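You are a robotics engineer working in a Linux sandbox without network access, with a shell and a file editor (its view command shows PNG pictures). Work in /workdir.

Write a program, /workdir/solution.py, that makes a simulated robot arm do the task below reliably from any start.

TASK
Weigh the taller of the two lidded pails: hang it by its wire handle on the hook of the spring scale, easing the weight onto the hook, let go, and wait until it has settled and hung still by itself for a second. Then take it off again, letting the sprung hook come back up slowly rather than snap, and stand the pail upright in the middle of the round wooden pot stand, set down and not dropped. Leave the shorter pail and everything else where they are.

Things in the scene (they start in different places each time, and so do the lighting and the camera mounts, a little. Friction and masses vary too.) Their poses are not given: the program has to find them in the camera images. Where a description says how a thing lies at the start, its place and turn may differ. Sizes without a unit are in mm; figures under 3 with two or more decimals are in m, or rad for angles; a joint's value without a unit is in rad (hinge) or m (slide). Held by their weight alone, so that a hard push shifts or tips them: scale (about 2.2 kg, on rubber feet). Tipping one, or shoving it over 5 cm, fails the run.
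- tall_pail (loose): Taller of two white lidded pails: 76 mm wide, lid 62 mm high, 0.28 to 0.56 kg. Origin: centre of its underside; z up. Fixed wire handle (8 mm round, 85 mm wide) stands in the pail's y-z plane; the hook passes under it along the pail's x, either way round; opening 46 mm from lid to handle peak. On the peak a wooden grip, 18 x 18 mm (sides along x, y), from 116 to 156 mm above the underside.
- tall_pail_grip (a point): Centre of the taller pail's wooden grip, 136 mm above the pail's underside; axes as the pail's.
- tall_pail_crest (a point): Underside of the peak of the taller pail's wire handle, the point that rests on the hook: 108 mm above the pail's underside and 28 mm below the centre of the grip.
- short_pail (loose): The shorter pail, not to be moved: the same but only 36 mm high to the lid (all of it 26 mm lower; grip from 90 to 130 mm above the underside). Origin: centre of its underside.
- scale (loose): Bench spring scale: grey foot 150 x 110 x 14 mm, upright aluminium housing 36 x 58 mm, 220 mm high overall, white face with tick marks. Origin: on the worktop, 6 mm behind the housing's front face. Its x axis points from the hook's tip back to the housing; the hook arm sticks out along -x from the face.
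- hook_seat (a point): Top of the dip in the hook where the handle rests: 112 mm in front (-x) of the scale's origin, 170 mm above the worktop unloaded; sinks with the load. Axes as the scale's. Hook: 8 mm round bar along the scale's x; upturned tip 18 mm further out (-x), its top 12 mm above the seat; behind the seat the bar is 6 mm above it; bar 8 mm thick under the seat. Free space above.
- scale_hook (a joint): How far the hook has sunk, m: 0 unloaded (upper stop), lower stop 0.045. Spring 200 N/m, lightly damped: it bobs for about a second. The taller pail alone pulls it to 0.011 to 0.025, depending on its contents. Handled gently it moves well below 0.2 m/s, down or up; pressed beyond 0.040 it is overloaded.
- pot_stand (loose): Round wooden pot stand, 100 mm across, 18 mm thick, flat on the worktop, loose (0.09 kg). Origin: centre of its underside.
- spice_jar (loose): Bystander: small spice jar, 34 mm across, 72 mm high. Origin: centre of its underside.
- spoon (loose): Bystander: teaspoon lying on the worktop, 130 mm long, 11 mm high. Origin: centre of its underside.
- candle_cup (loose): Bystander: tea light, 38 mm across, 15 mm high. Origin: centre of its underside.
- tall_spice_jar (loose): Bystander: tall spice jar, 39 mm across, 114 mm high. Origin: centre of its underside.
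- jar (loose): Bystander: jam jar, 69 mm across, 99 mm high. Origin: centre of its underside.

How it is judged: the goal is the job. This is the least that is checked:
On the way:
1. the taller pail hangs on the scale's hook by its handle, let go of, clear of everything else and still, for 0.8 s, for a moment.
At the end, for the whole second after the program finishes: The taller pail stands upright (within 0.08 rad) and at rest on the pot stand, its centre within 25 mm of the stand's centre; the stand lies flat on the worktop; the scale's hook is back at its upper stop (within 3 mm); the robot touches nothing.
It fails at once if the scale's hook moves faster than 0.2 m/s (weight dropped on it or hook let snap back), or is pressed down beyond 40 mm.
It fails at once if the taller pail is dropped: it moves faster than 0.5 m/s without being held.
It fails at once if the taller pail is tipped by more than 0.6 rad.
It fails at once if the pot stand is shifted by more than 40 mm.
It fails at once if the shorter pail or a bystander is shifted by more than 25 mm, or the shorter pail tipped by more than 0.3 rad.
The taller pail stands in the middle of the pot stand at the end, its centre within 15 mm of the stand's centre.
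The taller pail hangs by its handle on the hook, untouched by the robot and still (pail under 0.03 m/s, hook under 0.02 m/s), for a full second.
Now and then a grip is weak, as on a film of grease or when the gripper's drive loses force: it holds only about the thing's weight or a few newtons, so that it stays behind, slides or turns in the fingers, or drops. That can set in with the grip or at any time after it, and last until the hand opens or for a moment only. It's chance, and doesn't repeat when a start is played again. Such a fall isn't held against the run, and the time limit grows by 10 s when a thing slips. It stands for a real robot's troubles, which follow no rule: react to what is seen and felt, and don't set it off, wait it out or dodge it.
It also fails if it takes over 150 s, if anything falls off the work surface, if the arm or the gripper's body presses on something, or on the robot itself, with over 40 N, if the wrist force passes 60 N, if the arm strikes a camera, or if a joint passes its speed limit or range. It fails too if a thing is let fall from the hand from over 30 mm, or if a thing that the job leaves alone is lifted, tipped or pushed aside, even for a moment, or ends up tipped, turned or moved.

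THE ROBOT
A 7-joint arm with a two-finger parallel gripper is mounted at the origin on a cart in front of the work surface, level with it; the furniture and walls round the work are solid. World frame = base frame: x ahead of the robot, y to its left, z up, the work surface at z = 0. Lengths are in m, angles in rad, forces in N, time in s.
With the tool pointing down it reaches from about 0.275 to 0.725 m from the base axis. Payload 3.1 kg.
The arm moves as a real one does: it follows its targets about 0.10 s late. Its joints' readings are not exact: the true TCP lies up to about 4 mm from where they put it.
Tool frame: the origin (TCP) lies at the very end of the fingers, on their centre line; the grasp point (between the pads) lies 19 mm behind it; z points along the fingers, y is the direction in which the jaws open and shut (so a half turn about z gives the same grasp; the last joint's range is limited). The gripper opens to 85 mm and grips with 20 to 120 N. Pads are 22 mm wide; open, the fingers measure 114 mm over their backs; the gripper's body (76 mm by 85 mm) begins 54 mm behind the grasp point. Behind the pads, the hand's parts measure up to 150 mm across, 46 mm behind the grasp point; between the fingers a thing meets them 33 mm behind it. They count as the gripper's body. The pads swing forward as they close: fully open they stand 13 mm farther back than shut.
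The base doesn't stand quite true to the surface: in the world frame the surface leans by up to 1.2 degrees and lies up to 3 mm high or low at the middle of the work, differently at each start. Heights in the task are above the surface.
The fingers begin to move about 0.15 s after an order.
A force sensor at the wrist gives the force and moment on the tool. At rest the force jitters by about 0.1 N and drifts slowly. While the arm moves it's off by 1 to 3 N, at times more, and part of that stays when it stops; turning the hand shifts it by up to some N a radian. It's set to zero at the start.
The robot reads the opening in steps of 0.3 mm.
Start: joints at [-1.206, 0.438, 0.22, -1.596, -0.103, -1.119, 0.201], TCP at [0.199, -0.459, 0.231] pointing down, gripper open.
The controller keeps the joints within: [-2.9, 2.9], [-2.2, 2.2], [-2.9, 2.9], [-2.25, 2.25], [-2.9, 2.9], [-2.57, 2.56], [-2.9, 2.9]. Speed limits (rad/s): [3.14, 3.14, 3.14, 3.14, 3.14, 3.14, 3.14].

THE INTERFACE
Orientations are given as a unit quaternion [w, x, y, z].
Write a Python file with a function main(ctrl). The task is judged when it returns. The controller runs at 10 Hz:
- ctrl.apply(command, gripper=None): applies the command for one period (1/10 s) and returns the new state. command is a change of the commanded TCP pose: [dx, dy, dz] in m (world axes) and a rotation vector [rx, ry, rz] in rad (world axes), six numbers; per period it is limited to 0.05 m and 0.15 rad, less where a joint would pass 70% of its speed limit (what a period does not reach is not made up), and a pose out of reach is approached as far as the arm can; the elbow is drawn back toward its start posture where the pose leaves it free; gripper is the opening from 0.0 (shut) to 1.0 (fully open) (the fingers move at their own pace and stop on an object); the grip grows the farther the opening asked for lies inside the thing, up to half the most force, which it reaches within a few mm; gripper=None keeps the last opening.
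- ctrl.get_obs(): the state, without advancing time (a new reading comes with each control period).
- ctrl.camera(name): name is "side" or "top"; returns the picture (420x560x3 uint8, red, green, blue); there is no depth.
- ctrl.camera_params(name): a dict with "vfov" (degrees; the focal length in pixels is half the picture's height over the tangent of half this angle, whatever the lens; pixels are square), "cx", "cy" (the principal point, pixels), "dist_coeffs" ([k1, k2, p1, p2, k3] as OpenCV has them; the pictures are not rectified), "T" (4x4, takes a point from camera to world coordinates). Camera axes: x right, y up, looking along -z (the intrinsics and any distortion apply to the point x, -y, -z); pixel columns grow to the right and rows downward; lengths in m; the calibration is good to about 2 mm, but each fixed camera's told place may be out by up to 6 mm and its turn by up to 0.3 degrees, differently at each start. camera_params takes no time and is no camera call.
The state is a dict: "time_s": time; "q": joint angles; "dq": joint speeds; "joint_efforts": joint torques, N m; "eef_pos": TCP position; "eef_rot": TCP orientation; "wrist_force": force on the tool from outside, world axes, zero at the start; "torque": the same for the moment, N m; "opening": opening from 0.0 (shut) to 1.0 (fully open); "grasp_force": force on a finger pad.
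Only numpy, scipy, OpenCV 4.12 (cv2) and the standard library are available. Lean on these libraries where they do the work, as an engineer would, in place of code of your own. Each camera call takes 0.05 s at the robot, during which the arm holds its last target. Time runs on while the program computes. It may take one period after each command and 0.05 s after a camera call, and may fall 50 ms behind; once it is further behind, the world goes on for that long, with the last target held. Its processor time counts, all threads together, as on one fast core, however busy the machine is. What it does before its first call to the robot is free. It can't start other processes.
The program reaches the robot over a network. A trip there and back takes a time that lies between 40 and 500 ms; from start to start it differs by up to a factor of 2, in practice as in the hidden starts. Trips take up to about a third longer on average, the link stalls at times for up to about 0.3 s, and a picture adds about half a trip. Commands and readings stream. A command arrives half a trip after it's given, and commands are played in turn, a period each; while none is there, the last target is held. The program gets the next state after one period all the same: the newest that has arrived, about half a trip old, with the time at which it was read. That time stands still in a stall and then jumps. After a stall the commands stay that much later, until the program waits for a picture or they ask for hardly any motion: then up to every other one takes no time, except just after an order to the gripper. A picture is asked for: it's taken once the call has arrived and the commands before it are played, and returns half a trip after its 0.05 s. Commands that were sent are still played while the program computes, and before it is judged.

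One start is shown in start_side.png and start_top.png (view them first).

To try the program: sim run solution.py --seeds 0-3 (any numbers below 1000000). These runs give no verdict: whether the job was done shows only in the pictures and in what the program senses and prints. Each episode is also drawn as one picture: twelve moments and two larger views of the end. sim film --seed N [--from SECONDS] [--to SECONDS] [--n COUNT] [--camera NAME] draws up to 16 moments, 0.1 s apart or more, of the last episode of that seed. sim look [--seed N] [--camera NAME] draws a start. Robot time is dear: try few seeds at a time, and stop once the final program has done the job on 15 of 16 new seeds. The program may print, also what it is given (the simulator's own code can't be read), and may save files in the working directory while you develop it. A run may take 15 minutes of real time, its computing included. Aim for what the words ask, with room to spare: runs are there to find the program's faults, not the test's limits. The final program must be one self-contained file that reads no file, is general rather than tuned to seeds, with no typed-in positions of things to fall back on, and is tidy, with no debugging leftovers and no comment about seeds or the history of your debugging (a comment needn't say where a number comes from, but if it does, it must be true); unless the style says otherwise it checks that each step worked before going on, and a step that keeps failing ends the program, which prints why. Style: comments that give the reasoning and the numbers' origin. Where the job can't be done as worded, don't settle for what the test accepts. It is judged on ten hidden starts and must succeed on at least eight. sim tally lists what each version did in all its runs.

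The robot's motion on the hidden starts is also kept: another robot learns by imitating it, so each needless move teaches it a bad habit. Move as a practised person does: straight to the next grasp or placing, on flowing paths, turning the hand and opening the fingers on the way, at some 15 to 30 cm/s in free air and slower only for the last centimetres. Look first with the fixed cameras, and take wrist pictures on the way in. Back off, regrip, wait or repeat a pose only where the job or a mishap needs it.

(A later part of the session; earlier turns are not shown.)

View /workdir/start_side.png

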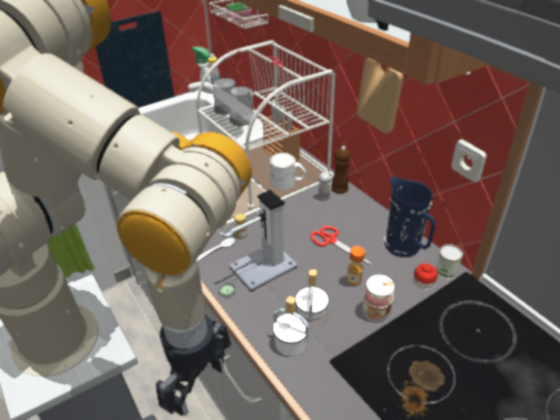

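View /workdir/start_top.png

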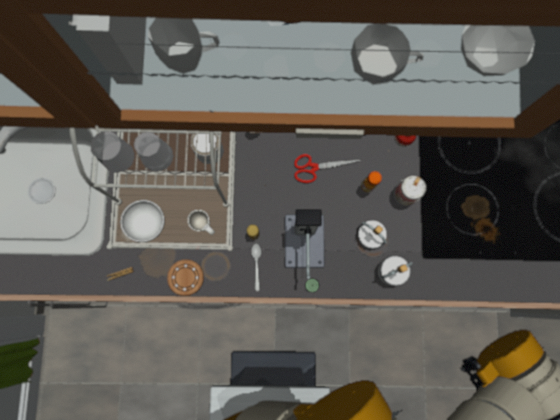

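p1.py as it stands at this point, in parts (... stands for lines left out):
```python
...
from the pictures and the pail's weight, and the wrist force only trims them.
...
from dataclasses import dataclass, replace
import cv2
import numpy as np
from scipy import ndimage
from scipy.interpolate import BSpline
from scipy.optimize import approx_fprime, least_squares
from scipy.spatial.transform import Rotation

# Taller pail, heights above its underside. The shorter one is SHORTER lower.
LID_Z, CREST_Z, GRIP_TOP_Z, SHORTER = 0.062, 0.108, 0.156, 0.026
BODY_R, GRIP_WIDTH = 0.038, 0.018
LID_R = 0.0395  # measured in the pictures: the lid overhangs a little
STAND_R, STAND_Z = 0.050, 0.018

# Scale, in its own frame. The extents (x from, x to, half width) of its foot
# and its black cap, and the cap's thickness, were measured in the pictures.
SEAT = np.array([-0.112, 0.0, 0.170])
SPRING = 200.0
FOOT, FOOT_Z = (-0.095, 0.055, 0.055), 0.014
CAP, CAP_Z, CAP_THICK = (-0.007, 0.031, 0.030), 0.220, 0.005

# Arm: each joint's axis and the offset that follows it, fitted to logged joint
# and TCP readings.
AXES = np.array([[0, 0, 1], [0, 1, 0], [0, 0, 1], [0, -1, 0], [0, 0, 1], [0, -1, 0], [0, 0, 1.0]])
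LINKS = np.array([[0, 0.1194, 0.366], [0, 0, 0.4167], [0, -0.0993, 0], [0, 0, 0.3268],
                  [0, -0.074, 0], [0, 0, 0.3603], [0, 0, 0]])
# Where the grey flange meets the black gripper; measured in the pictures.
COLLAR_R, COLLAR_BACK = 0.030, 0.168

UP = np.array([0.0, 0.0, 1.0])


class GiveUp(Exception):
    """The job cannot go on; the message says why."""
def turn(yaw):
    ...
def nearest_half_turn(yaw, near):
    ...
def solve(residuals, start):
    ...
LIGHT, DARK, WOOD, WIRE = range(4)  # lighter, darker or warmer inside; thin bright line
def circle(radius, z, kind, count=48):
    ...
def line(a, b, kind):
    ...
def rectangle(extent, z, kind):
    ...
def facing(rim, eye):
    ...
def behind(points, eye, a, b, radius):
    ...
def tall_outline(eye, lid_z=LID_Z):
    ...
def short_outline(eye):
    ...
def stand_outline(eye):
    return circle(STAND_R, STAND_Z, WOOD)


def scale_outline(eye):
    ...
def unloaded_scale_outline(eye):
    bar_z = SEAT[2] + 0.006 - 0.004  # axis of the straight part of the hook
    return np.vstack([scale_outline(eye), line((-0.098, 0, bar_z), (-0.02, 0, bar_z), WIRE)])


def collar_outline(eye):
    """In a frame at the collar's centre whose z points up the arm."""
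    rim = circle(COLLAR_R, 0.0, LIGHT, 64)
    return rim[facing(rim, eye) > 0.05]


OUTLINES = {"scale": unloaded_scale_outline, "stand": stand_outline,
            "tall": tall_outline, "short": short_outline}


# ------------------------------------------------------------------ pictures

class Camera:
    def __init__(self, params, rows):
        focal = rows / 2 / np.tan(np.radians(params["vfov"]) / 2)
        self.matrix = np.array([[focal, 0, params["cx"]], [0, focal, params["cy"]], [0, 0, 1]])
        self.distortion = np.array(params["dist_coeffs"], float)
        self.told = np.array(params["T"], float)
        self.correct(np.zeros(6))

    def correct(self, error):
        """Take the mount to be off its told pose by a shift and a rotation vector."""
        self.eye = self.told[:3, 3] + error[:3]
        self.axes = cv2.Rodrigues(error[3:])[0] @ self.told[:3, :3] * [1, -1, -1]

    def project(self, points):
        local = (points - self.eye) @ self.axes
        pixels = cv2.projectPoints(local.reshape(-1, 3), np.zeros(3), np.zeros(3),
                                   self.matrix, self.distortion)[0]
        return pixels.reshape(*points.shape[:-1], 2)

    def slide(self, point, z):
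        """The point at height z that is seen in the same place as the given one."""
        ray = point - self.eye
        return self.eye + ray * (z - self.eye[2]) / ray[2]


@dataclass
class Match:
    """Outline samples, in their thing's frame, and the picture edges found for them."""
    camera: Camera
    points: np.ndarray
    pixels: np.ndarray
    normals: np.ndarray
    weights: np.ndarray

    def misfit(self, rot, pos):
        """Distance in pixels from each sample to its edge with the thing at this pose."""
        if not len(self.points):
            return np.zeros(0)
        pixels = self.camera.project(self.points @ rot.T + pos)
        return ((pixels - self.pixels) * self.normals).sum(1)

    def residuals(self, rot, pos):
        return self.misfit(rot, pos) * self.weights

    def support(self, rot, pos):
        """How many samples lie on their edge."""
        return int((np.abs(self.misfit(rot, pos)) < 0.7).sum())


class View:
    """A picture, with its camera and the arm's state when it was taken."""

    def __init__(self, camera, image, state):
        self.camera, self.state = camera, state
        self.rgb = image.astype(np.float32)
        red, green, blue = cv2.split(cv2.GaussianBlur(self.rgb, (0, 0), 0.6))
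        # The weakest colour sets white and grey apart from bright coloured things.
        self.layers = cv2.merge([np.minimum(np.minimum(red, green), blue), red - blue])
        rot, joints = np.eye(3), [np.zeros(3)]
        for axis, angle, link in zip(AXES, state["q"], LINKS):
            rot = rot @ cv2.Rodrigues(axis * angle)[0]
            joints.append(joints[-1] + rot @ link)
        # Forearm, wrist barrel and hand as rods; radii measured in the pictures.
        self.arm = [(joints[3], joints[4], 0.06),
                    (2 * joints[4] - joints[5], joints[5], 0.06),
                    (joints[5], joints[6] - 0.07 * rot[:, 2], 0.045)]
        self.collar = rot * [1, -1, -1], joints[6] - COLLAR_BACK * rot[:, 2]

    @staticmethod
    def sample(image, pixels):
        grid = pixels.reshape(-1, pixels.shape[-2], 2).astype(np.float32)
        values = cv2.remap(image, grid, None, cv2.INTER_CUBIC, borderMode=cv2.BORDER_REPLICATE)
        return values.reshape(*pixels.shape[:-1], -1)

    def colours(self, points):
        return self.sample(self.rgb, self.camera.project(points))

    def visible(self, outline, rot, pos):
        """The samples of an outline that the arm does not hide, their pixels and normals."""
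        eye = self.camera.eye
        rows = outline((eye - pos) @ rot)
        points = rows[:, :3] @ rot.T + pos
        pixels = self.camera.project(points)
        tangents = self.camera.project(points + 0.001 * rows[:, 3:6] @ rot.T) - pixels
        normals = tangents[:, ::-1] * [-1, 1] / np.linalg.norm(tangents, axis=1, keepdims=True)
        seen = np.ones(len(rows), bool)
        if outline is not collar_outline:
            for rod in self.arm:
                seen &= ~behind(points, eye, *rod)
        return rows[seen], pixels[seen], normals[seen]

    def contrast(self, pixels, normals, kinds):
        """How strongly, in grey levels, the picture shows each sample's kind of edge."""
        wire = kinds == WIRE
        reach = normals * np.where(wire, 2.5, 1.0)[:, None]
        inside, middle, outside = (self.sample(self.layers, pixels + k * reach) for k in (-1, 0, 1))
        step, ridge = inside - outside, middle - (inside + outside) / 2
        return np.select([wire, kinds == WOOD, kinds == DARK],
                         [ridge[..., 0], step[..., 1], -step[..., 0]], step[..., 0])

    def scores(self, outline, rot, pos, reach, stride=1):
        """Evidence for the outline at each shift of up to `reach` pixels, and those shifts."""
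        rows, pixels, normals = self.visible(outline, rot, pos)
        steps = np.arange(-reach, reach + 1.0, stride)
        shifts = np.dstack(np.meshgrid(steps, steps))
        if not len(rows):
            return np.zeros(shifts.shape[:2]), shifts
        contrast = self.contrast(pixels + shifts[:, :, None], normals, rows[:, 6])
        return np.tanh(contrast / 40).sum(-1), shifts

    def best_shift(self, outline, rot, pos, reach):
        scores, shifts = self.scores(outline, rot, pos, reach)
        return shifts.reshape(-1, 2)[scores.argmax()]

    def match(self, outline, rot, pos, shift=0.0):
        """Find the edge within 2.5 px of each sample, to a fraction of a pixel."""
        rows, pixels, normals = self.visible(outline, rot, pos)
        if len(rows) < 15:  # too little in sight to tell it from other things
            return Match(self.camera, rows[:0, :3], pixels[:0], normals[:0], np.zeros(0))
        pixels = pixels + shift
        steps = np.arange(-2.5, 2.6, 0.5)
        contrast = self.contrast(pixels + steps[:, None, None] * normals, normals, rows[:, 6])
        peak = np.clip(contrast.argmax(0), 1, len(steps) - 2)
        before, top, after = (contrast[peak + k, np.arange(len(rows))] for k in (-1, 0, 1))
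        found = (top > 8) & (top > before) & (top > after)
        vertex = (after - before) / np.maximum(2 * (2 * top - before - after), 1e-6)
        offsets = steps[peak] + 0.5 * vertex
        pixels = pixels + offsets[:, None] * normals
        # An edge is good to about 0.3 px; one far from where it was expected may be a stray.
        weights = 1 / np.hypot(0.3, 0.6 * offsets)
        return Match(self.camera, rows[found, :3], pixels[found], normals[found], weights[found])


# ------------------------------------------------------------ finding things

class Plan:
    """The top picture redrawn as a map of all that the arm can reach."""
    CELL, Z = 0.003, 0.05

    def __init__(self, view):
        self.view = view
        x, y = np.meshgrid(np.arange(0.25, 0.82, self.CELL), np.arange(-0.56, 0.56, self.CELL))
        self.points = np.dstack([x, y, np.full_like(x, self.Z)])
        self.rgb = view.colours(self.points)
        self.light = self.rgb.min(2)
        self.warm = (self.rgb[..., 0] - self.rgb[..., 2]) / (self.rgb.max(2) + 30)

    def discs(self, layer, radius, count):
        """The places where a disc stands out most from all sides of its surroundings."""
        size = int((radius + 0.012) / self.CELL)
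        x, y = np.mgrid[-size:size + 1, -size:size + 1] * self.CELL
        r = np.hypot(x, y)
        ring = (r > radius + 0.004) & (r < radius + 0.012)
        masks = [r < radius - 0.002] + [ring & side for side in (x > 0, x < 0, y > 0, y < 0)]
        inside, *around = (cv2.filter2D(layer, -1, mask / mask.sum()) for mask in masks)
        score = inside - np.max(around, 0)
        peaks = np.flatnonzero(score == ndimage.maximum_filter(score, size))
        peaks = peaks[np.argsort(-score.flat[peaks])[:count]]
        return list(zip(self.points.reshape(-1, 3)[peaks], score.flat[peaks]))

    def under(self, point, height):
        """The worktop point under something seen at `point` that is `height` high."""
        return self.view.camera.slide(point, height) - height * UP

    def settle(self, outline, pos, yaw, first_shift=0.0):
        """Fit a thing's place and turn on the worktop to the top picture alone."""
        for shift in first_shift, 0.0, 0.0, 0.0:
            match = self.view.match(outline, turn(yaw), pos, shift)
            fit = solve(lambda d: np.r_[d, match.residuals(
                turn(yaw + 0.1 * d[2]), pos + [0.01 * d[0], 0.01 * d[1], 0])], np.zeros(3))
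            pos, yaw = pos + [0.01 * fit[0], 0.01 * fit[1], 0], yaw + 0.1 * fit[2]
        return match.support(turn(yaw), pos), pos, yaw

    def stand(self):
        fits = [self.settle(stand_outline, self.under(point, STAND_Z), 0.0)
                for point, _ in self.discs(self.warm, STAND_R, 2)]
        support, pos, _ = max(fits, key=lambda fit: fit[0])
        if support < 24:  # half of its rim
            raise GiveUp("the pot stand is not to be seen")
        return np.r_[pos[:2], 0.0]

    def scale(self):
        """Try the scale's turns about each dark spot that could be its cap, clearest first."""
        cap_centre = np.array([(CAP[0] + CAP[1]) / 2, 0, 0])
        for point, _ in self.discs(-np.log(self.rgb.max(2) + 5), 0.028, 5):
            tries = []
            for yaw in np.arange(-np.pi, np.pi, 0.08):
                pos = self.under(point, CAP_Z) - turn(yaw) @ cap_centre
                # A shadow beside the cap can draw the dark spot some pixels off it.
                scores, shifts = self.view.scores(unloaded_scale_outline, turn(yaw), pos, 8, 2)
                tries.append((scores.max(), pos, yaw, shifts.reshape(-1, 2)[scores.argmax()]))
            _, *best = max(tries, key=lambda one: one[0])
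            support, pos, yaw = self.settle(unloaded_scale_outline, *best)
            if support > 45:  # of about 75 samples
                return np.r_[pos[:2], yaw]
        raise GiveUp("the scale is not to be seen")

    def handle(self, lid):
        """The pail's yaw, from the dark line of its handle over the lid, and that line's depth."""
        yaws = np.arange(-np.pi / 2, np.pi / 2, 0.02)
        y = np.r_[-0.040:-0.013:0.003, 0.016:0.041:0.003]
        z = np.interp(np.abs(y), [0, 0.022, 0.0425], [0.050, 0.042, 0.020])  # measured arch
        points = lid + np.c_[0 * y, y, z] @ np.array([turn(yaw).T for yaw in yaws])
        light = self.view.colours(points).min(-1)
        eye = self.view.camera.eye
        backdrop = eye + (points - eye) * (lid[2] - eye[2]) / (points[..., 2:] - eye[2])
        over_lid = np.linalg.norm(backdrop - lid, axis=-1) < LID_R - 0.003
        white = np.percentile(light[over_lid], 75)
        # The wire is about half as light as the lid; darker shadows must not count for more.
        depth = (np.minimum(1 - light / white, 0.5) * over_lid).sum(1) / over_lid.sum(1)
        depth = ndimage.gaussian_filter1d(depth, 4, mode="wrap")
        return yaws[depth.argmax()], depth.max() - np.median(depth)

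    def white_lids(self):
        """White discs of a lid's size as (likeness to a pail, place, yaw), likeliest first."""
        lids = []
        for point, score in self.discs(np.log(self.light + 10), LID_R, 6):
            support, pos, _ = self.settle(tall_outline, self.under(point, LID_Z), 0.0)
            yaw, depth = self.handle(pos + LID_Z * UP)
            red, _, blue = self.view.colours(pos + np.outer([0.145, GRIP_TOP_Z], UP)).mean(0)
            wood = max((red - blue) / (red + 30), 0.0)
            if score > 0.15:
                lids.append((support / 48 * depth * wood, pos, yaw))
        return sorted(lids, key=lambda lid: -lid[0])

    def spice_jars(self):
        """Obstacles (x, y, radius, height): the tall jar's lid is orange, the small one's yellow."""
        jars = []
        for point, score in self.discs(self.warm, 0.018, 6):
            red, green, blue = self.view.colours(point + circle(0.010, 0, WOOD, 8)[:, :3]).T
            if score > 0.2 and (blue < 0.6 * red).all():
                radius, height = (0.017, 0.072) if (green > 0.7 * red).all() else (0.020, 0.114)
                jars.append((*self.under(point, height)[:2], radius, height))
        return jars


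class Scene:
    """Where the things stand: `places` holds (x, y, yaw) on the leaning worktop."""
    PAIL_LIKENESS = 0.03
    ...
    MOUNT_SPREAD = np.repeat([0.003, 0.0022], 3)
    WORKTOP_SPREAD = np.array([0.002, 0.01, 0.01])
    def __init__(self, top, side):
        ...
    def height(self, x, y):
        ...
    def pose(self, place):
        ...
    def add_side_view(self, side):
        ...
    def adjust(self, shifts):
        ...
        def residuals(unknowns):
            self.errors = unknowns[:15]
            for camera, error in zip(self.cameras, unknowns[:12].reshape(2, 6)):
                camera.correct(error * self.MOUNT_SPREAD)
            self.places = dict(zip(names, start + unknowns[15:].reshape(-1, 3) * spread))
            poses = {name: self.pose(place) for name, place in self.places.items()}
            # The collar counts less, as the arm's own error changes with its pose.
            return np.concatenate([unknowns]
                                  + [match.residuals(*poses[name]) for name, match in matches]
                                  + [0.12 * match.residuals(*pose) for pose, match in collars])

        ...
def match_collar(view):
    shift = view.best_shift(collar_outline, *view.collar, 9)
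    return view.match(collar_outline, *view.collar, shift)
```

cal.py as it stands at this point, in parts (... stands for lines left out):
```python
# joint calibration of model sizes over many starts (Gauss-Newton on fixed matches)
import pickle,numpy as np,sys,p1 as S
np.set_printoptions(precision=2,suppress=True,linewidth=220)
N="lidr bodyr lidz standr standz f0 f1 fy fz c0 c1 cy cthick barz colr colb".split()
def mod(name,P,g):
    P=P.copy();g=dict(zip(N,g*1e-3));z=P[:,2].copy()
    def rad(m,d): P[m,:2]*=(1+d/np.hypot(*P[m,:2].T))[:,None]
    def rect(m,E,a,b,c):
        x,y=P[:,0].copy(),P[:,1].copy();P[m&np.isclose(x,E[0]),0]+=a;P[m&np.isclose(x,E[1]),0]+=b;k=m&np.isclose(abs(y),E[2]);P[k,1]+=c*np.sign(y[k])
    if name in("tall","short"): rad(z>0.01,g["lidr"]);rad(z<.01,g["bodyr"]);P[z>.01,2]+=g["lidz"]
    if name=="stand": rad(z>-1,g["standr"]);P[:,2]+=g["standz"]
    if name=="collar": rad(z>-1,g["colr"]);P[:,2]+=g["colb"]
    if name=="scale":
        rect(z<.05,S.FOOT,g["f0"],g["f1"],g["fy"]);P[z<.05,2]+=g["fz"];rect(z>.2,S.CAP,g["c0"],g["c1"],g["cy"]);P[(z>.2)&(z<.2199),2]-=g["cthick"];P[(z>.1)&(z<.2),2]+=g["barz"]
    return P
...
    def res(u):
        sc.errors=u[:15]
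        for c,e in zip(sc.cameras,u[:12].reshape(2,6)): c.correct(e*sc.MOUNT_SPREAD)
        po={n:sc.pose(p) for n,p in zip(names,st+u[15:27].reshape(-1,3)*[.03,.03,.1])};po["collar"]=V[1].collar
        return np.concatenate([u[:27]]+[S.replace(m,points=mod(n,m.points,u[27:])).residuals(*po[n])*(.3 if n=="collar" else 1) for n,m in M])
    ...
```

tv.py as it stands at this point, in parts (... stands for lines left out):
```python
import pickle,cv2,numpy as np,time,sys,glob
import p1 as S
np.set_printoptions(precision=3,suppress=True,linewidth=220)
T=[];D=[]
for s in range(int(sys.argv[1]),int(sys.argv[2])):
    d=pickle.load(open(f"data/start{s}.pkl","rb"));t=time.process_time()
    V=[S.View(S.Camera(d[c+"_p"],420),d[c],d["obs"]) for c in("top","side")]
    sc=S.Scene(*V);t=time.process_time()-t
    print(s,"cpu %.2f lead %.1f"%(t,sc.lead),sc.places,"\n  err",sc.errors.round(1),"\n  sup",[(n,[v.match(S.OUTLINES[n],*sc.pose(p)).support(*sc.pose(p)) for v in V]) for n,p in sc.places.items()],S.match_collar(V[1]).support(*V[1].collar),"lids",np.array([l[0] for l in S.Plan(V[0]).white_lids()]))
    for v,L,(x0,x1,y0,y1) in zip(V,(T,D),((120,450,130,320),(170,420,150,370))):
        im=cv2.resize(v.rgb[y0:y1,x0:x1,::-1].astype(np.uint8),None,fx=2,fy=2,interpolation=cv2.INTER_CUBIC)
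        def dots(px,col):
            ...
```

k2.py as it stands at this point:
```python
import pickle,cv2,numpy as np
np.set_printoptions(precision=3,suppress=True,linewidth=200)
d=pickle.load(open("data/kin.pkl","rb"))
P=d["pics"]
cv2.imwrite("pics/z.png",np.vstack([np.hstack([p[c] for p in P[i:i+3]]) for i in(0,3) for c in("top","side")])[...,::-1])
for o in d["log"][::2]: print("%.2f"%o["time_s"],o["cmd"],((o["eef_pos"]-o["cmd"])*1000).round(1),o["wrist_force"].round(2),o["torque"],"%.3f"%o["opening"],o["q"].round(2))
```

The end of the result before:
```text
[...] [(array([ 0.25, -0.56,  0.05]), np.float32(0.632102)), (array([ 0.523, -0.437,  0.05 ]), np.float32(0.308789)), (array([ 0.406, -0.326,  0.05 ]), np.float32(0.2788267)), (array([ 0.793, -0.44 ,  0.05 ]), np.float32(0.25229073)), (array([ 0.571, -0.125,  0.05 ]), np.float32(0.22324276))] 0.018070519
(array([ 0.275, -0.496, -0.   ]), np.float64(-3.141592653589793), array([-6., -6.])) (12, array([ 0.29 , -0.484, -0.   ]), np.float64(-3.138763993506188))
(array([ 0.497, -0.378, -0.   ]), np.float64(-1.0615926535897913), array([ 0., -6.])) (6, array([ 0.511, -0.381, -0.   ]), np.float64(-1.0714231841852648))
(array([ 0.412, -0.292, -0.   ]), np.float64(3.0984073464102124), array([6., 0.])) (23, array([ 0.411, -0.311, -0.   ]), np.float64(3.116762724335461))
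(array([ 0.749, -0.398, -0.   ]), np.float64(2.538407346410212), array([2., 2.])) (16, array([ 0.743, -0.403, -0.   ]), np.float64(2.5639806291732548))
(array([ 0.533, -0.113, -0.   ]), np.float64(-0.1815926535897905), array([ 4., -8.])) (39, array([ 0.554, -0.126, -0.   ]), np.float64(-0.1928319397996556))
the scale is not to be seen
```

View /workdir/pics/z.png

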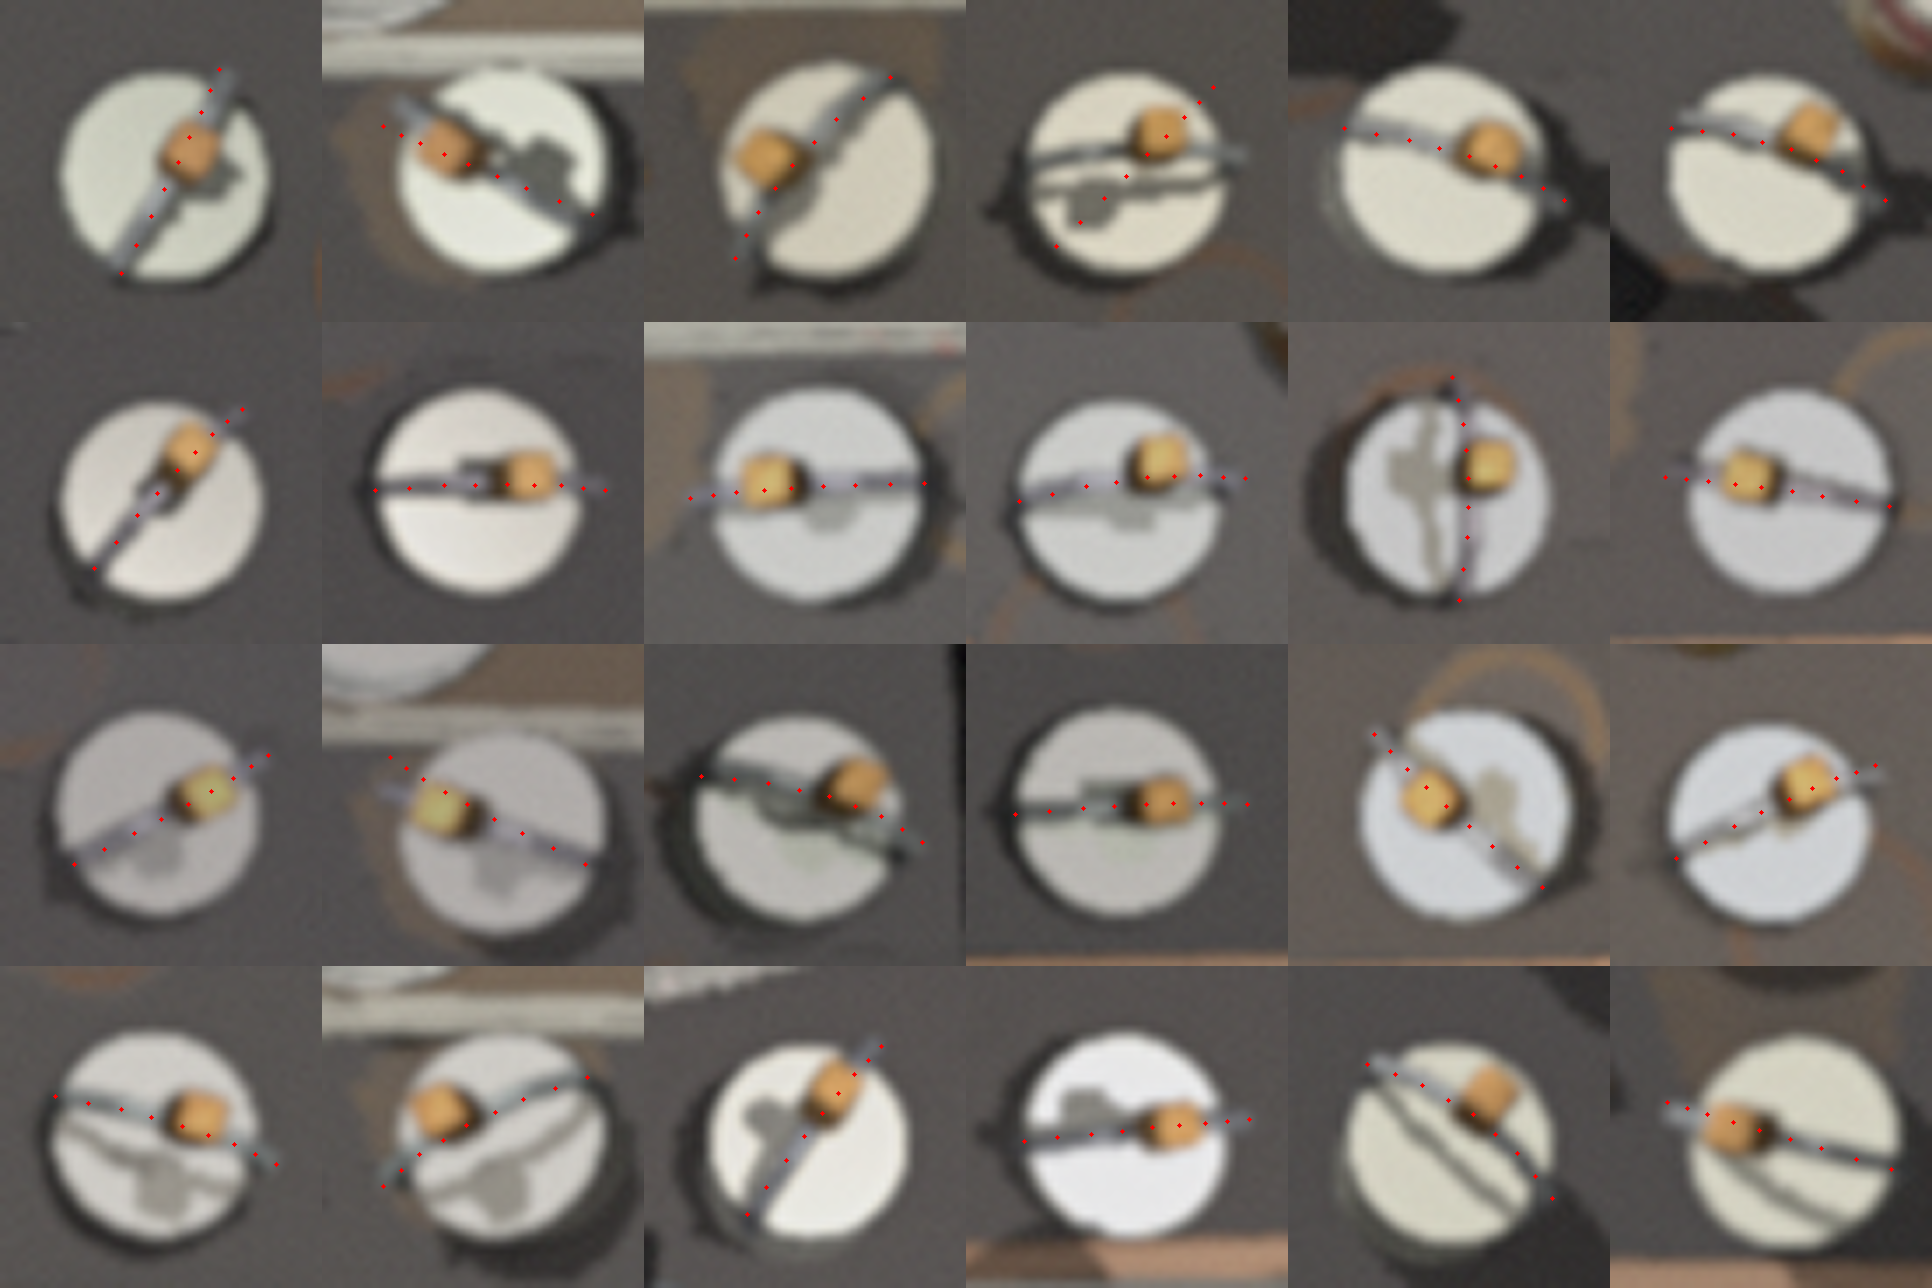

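```bash
cd /workdir; python3 - <<'E'
s=open("p1.py").read()
s=s.replace('''        score = inside - np.max(around, 0)
        peaks = np.flatnonzero(score == ndimage.maximum_filter(score, size))
''','''        return self.peaks(inside - np.max(around, 0), count)

    def peaks(self, score, count):
        peaks = np.flatnonzero(score == ndimage.maximum_filter(score, 17))
''')
s=s.replace('''        for point, _ in self.discs(-np.log(self.rgb.max(2) + 5), 0.028, 5):''','''        # Dark patches between 27 and 93 mm wide: not thin shadows, nor the hob.
        shade = np.log(self.rgb.max(2) + 10)
        patches = ndimage.grey_closing(shade, 31) - ndimage.grey_closing(shade, 9)
        for point, _ in self.peaks(ndimage.gaussian_filter(patches, 5), 5):''')
a=s.index('        """The pail\'s yaw, from'); b=s.index("    def white_lids")
s=s[:a]+'''        """The pail's yaw, from the dark line of its handle over the lid, and that line's depth."""
        yaws = np.arange(-np.pi / 2, np.pi / 2, 0.02)
        rots = np.array([turn(yaw).T for yaw in yaws])
        y = np.linspace(-0.040, 0.040, 41)
        z = np.interp(np.abs(y), [0, 0.022, 0.0425], [0.050, 0.042, 0.020])  # measured arch
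        points = np.array([lid + np.c_[0 * y + x, y, z] @ rots for x in (-0.007, 0, 0.007)])
        left, wire, right = np.log(self.view.colours(points).mean(-1) + 10)
        eye = self.view.camera.eye
        backdrop = eye + (points - eye) * (lid[2] - eye[2]) / (points[..., 2:] - eye[2])
        use = (np.linalg.norm(backdrop - lid, axis=-1) < LID_R - 0.002).all(0)
        use &= ~behind(points[1].reshape(-1, 3), eye, lid + 0.054 * UP, lid + 0.094 * UP,
                       0.013).reshape(use.shape)
        # Capped, so that a line that runs the whole way beats a short, deep shadow.
        depth = (np.tanh(((left + right) / 2 - wire) / 0.3) * use).sum(1) / (use.sum(1) + 1)
        depth = ndimage.gaussian_filter1d(depth, 3, mode="wrap")
        return yaws[depth.argmax()], depth.max()

'''+s[b:]
s=s.replace("BODY_R, GRIP_WIDTH = 0.038, 0.018\nLID_R = 0.0395  # measured in the pictures: the lid overhangs a little","GRIP_WIDTH = 0.018\nLID_R, BASE_R = 0.039, 0.034  # measured in the pictures: the pail tapers").replace("BODY_R","BASE_R")
s=s.replace("(-0.007, 0.031, 0.030), 0.220, 0.005","(-0.0075, 0.0325, 0.031), 0.219, 0.005").replace("0.030, 0.168","0.029, 0.166")
open("p1.py","w").write(s)
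s=open("cal.py").read()
s=s.replace("lidz standr","capz standr").replace(';P[z>.01,2]+=g["lidz"]','').replace('P[z<.05,2]+=g["fz"]','P[z<.05,2]+=g["fz"];P[z>.2,2]+=g["capz"]')
open("cal.py","w").write(s)
E
cat > th.py <<'E'
import pickle,numpy as np,p1 as S,cv2,sys
out=[]
for s in range(int(sys.argv[1]),int(sys.argv[2])):
    d=pickle.load(open(f"data/start{s}.pkl","rb"));v=S.View(S.Camera(d["top_p"],420),d["top"],d["obs"]);p=S.Plan(v)
    for l,pos,yaw in p.white_lids()[:2]:
        c=v.camera.project(pos+[0,0,.08]).astype(int)-23
        im=cv2.resize(d["top"][c[1]:c[1]+46,c[0]:c[0]+46,::-1],None,fx=5,fy=5,interpolation=cv2.INTER_CUBIC)
        y=np.linspace(-.0425,.0425,9);z=np.interp(abs(y),[0,.022,.0425],[.05,.042,.02])+.062
        for u in ((v.camera.project(np.c_[0*y,y,z]@S.turn(yaw).T+pos)-c+.5)*5).astype(int): cv2.circle(im,tuple(u.tolist()),2,(0,0,255),-1)
        out.append(im)
cv2.imwrite("pics/z.png",np.vstack([np.hstack(out[i:i+8]) for i in range(0,len(out),8)]))
E
export OMP_NUM_THREADS=1; python3 tv.py 0 12 && python3 cal.py 12; python3 th.py 0 12
```

View /workdir/pics/z.png

```text
0 cpu 0.37 lead 36.6 {'scale': array([ 0.62 , -0.015, -0.207]), 'stand': array([ 0.486, -0.277,  0.   ]), 'tall': array([ 0.521, -0.162,  1.149]), 'short': array([ 0.482,  0.306, -0.451])} 
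  err [-0.8  0.4  3.  -0.   0.2  0.6  0.4 -1.4  0.2 -0.  -0.3 -1.1 -2.7 -0.1  1.1] 
  sup [('scale', [89, 65]), ('stand', [48, 34]), ('tall', [46, 52]), ('short', [44, 0])] 30 lids [0.214 0.134 0.007 0.005 0.002 0.001]
1 cpu 0.45 lead 25.0 {'scale': array([ 0.551, -0.021,  0.524]), 'stand': array([ 0.483, -0.26 ,  0.   ]), 'tall': array([0.451, 0.302, 0.869]), 'short': array([ 0.618, -0.247, -0.031])} 
  err [-0.2 -1.5  3.1 -1.7 -1.2  0.7  0.  -0.1 -0.5  0.6  0.9 -0.6 -2.5 -0.7  0.1] 
  sup [('scale', [80, 56]), ('stand', [48, 37]), ('tall', [46, 0]), ('short', [44, 49])] 29 lids [0.264 0.244 0.027 0.01  0.002 0.001]
2 cpu 0.48 lead 69.5 {'scale': array([ 0.549, -0.192, -0.777]), 'stand': array([0.466, 0.278, 0.   ]), 'tall': array([ 0.48 , -0.329, -0.351]), 'short': array([ 0.62 , -0.306, -0.371])} 
  err [-1.  -0.4  1.3 -0.5  0.6  0.2 -0.2 -1.  -1.4 -0.8  0.4 -0.5 -0.8  0.4  0.9] 
  sup [('scale', [77, 67]), ('stand', [48, 0]), ('tall', [47, 55]), ('short', [44, 54])] 29 lids [0.301 0.297 0.005 0.004 0.002 0.   ]
3 cpu 0.48 lead 68.1 {'scale': array([ 0.56 , -0.127, -0.223]), 'stand': array([0.442, 0.141, 0.   ]), 'tall': array([ 0.675, -0.213,  0.829]), 'short': array([ 0.468, -0.338,  0.009])} 
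  err [-0.5  0.5  3.5  0.3 -0.5 -0.3 -0.8 -3.   1.4  0.7  0.3 -0.  -4.8  2.1 -0.1] 
  sup [('scale', [56, 73]), ('stand', [48, 0]), ('tall', [47, 45]), ('short', [48, 49])] 20 lids [0.229 0.219 0.037 0.005 0.004 0.003]
4 cpu 0.39 lead 24.2 {'scale': array([ 0.609, -0.028,  0.003]), 'stand': array([ 0.518, -0.198,  0.   ]), 'tall': array([0.46 , 0.223, 0.029]), 'short': array([ 0.61 , -0.288,  0.069])} 
  err [ 0.1 -0.2  3.7 -0.3 -1.6  1.7  0.6  0.1 -0.2  0.2  1.  -1.8 -2.3 -0.7 -0.3] 
  sup [('scale', [72, 64]), ('stand', [48, 47]), ('tall', [46, 0]), ('short', [45, 49])] 30 lids [0.193 0.142 0.021 0.006 0.003 0.   ]
5 cpu 0.38 lead 16.8 {'scale': array([ 0.545, -0.091, -0.486]), 'stand': array([ 0.66 , -0.183,  0.   ]), 'tall': array([ 0.532, -0.278,  1.549]), 'short': array([ 0.442,  0.209, -0.151])} 
  err [-0.3  0.3  5.9 -0.9  0.1 -0.   1.  -0.2 -2.2 -0.6 -0.2 -0.5 -2.3 -0.4  1.1] 
  sup [('scale', [59, 50]), ('stand', [48, 35]), ('tall', [43, 36]), ('short', [46, 0])] 30 lids [0.247 0.215 0.009 0.007 0.005 0.   ]
6 cpu 0.56 lead 28.8 {'scale': array([ 0.63 , -0.036,  0.188]), 'stand': array([ 0.498, -0.189,  0.   ]), 'tall': array([ 0.483,  0.3  , -0.311]), 'short': array([ 0.49 , -0.34 ,  0.529])} 
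  err [ 0.1  0.8  2.  -0.3 -0.6 -0.1 -0.3 -2.3 -0.9 -0.1  0.4 -0.2 -1.5 -0.6 -0.4] 
  sup [('scale', [73, 74]), ('stand', [48, 33]), ('tall', [43, 0]), ('short', [47, 42])] 29 lids [ 0.119  0.104  0.006  0.005  0.001 -0.   ]
7 cpu 0.38 lead 52.0 {'scale': array([ 0.604, -0.058, -0.101]), 'stand': array([0.442, 0.287, 0.   ]), 'tall': array([ 0.568, -0.344, -0.311]), 'short': array([ 0.442, -0.28 ,  0.029])} 
  err [-0.6 -0.2  2.9 -0.1  0.2 -0.1  0.6 -2.2 -0.3 -0.4 -0.2 -0.5 -3.   1.6  0.7] 
  sup [('scale', [65, 55]), ('stand', [48, 0]), ('tall', [44, 46]), ('short', [48, 47])] 27 lids [0.215 0.197 0.035 0.007 0.005 0.003]
8 cpu 0.70 lead 27.5 {'scale': array([ 0.646, -0.017, -0.308]), 'stand': array([ 0.438, -0.338,  0.   ]), 'tall': array([ 0.441,  0.162, -0.771]), 'short': array([ 0.589, -0.257,  0.389])} 
  err [-0.4 -0.7  1.6 -1.  -0.4  0.4  0.1 -0.1  0.1  0.8  0.5 -0.5 -1.5  0.4 -0.7] 
  sup [('scale', [68, 61]), ('stand', [46, 44]), ('tall', [47, 0]), ('short', [46, 42])] 29 lids [0.209 0.152 0.028 0.004 0.001 0.   ]
9 cpu 0.42 lead 35.9 {'scale': array([ 0.659, -0.075,  0.126]), 'stand': array([ 0.472, -0.15 ,  0.   ]), 'tall': array([0.475, 0.304, 0.529]), 'short': array([ 0.45 , -0.297, -0.311])} 
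  err [-0.9  0.5  1.6 -0.7  0.7  1.9  0.2 -2.5  0.4  1.  -0.9 -2.5 -2.4 -0.7 -0.7] 
  sup [('scale', [52, 74]), ('stand', [48, 43]), ('tall', [42, 0]), ('short', [43, 53])] 24 lids [0.238 0.236 0.021 0.008 0.004 0.004]
10 cpu 0.48 lead 53.5 {'scale': array([ 0.593, -0.086, -0.162]), 'stand': array([0.469, 0.226, 0.   ]), 'tall': array([ 0.686, -0.195,  0.869]), 'short': array([ 0.427, -0.326,  0.049])} 
  err [ 0.3  0.1  2.6 -0.7 -0.   1.1  0.1 -2.4 -1.4 -0.6 -0.7 -1.3 -1.8 -1.3  0.6] 
  sup [('scale', [77, 67]), ('stand', [48, 0]), ('tall', [46, 51]), ('short', [48, 52])] 24 lids [0.297 0.283 0.023 0.008 0.008 0.001]
11 cpu 0.38 lead 37.5 {'scale': array([ 0.533, -0.138, -0.496]), 'stand': array([ 0.493, -0.303,  0.   ]), 'tall': array([ 0.639, -0.257, -0.651]), 'short': array([ 0.425,  0.302, -0.251])} 
  err [ 0.3 -1.   3.9 -0.3 -0.7  1.4 -0.5 -0.5 -1.5 -1.1  0.8 -1.  -2.3  1.3 -0.6] 
  sup [('scale', [87, 47]), ('stand', [48, 27]), ('tall', [42, 56]), ('short', [47, 0])] 29 lids [0.343 0.266 0.016 0.007 0.004 0.001]
{'lidr': -0.21, 'bodyr': -0.98, 'capz': -1.32, 'standr': -0.51, 'standz': -1.9, 'f0': 1.31, 'f1': -1.02, 'fy': -1.01, 'fz': -2.36, 'c0': -0.64, 'c1': 0.11, 'cy': 0.79, 'cthick': 1.32, 'barz': 1.91, 'colr': -0.41, 'colb': 5.13}
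[0.03 0.12 2.12 0.05 0.18 1.48 1.49 0.06 0.22 1.48 1.48 0.07 2.12 0.27 0.24 0.98]
[-0.32 -0.13  2.92 -0.52 -0.28  0.62  0.12 -1.3  -0.54 -0.02  0.16 -0.88 -2.33  0.11  0.15] [0.45 0.66 1.24 0.5  0.68 0.71 0.48 1.09 0.97 0.68 0.58 0.7  0.94 1.01 0.67]
```

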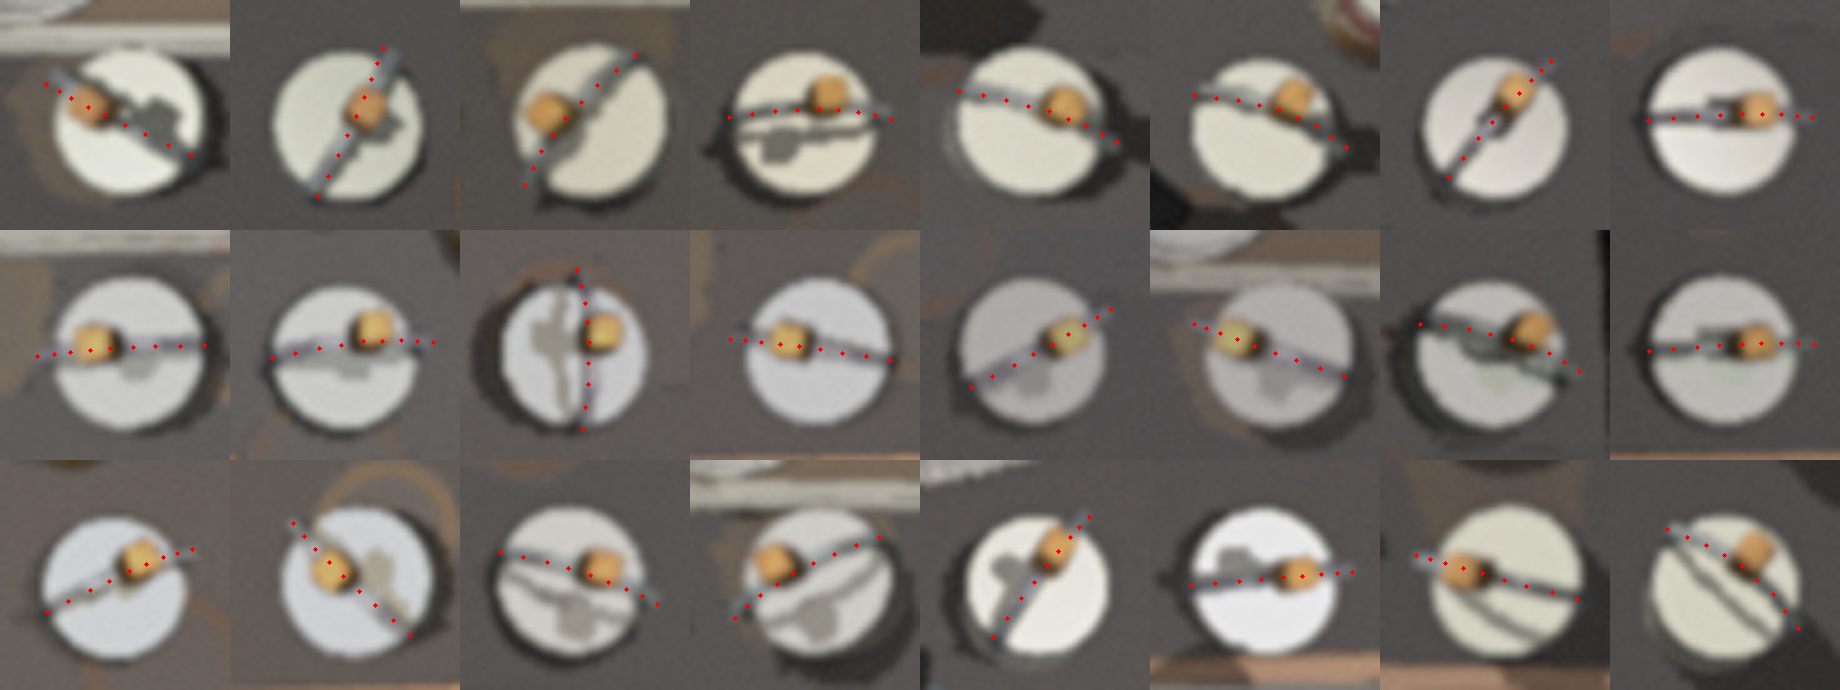

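```bash
cd /workdir; python3 - <<'E'
s=open("p1.py").read()
a=s.index("        offsets = steps[peak]"); b=s.index("# ------------------------------------------------------------ finding")
s=s[:a]+'''        offsets = (steps[peak] + 0.5 * vertex)[found]
        rows, pixels, normals = rows[found], pixels[found], normals[found]
        # An edge is good to about 0.3 px, and one far from where it was expected
        # may be a stray. Light and blur also swell or shift a whole outline, which
        # no number of samples averages away.
        covariance = (np.diag(0.3 ** 2 + (0.6 * offsets) ** 2)
                      + 0.3 ** 2 * (rows[:, 6:] == rows[:, 6]) + play ** 2 * normals @ normals.T)
        return Match(self.camera, rows[:, :3], pixels + offsets[:, None] * normals, normals,
                     np.linalg.inv(np.linalg.cholesky(covariance)))


'''+s[b:]
s=s.replace("def match(self, outline, rot, pos, shift=0.0):","def match(self, outline, rot, pos, shift=0.0, play=0.15):").replace("normals[:0], np.zeros(0))","normals[:0], np.eye(0))").replace("return self.misfit(rot, pos) * self.weights","return self.weights @ self.misfit(rot, pos)")
s=s.replace("            # The collar counts less, as the arm's own error changes with its pose.\n","").replace("0.12 * match.res","match.res").replace("    return view.match(collar_outline, *view.collar, shift)","    # The arm's own error changes with its pose, so the collar gets more play.\n    return view.match(collar_outline, *view.collar, shift, play=0.6)")
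s=s.replace("(-0.0075, 0.0325, 0.031), 0.219, 0.005","(-0.008, 0.0325, 0.0318), 0.219, 0.006").replace("0.029, 0.166","0.0286, 0.170").replace("0.039, 0.034","0.039, 0.033").replace("(-0.095, 0.055, 0.055), 0.014","(-0.094, 0.054, 0.054), 0.012").replace("bar_z = SEAT[2] + 0.006 - 0.004  # axis of the straight part of the hook","bar_z = SEAT[2] + 0.004  # the gleam along the straight bar, between its axis and its top").replace("circle(STAND_R, STAND_Z, WOOD)","circle(STAND_R, STAND_Z - 0.002, WOOD)  # seen aslant, its side draws the edge down")
s=s.replace("PAIL_LIKENESS = 0.03","PAIL_LIKENESS = 0.04  # pails scored 0.1 and more, other white things less than this")
open("p1.py","w").write(s)
s=open("cal.py").read().replace("z<.2199","z<S.CAP_Z-1e-4").replace('*(.3 if n=="collar" else 1)','');open("cal.py","w").write(s)
E
export OMP_NUM_THREADS=1; python3 tv.py 0 12 | grep -v cpu && python3 cal.py 12
```

View /workdir/pics/mt.png

```text
  err [-0.6 -0.1  0.2  0.8 -0.2  0.1  0.7 -0.8  1.  -0.5 -0.2 -0.6 -1.5  0.1  1.5] 
  sup [('scale', [87, 64]), ('stand', [48, 37]), ('tall', [46, 52]), ('short', [43, 0])] 30 lids [0.187 0.133 0.006 0.005 0.002 0.002]
  err [ 0.8 -2.2  1.1 -0.3 -1.1  0.  -0.   0.7  0.3 -0.4 -0.3  0.6 -1.8 -1.   0.3] 
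  sup [('scale', [86, 55]), ('stand', [48, 38]), ('tall', [45, 0]), ('short', [44, 52])] 29 lids [ 0.258  0.239  0.021  0.008  0.003 -0.001]
  err [-0.7  0.3 -0.8 -0.2 -0.2  0.4 -0.2 -1.5 -0.1 -0.2  0.7 -0.7 -0.3  0.7  2. ] 
  sup [('scale', [87, 82]), ('stand', [46, 0]), ('tall', [46, 55]), ('short', [44, 52])] 29 lids [0.303 0.295 0.005 0.003 0.002 0.   ]
  err [-0.4 -0.7 -0.   1.1 -0.9 -0.9 -0.3 -2.   2.  -0.1  0.5  0.7 -3.3  2.6  0.4] 
  sup [('scale', [82, 74]), ('stand', [48, 0]), ('tall', [47, 53]), ('short', [47, 53])] 29 lids [0.231 0.218 0.035 0.005 0.004 0.003]
  err [ 0.2 -0.4  0.6  0.4 -2.1  0.5  1.1  0.5  0.7 -0.1  1.  -0.7 -0.7 -0.7  0. ] 
  sup [('scale', [79, 63]), ('stand', [48, 47]), ('tall', [46, 0]), ('short', [44, 53])] 30 lids [0.189 0.13  0.016 0.008 0.004 0.   ]
  err [ 0.3 -0.9  1.   0.5 -0.8 -0.2  1.2 -0.2  0.  -1.3  0.  -0.1 -1.1  0.4  1.6] 
  sup [('scale', [79, 74]), ('stand', [48, 41]), ('tall', [42, 40]), ('short', [47, 0])] 29 lids [ 0.25   0.218  0.01   0.007  0.005 -0.   ]
  err [ 0.1 -0.  -0.5  0.9 -1.1 -0.5  0.1 -1.5  0.1 -1.1  0.6  0.4 -0.6 -0.9  0.4] 
  sup [('scale', [87, 84]), ('stand', [47, 35]), ('tall', [42, 0]), ('short', [47, 42])] 29 lids [ 0.114  0.082  0.006  0.005  0.001 -0.   ]
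Traceback (most recent call last):
  File "/workdir/tv.py", line 8, in <module>
    sc=S.Scene(*V);t=time.process_time()-t
  File "/workdir/p1.py", line 405, in __init__
    self.places = {"scale": plan.scale(), "stand": plan.stand()}
                            ~~~~~~~~~~^^
  File "/workdir/p1.py", line 350, in scale
    raise GiveUp("the scale is not to be seen")
p1.GiveUp: the scale is not to be seen
Traceback (most recent call last):
  File "/workdir/cal.py", line 19, in <module>
    V=[S.View(S.Camera(d[c+"_p"],420),d[c],d["obs"]) for c in("top","side")];sc=S.Scene(*V);E.append(sc.errors.copy())
                                                                                ~~~~~~~^^^^
  File "/workdir/p1.py", line 405, in __init__
    self.places = {"scale": plan.scale(), "stand": plan.stand()}
                            ~~~~~~~~~~^^
  File "/workdir/p1.py", line 350, in scale
    raise GiveUp("the scale is not to be seen")
p1.GiveUp: the scale is not to be seen
```

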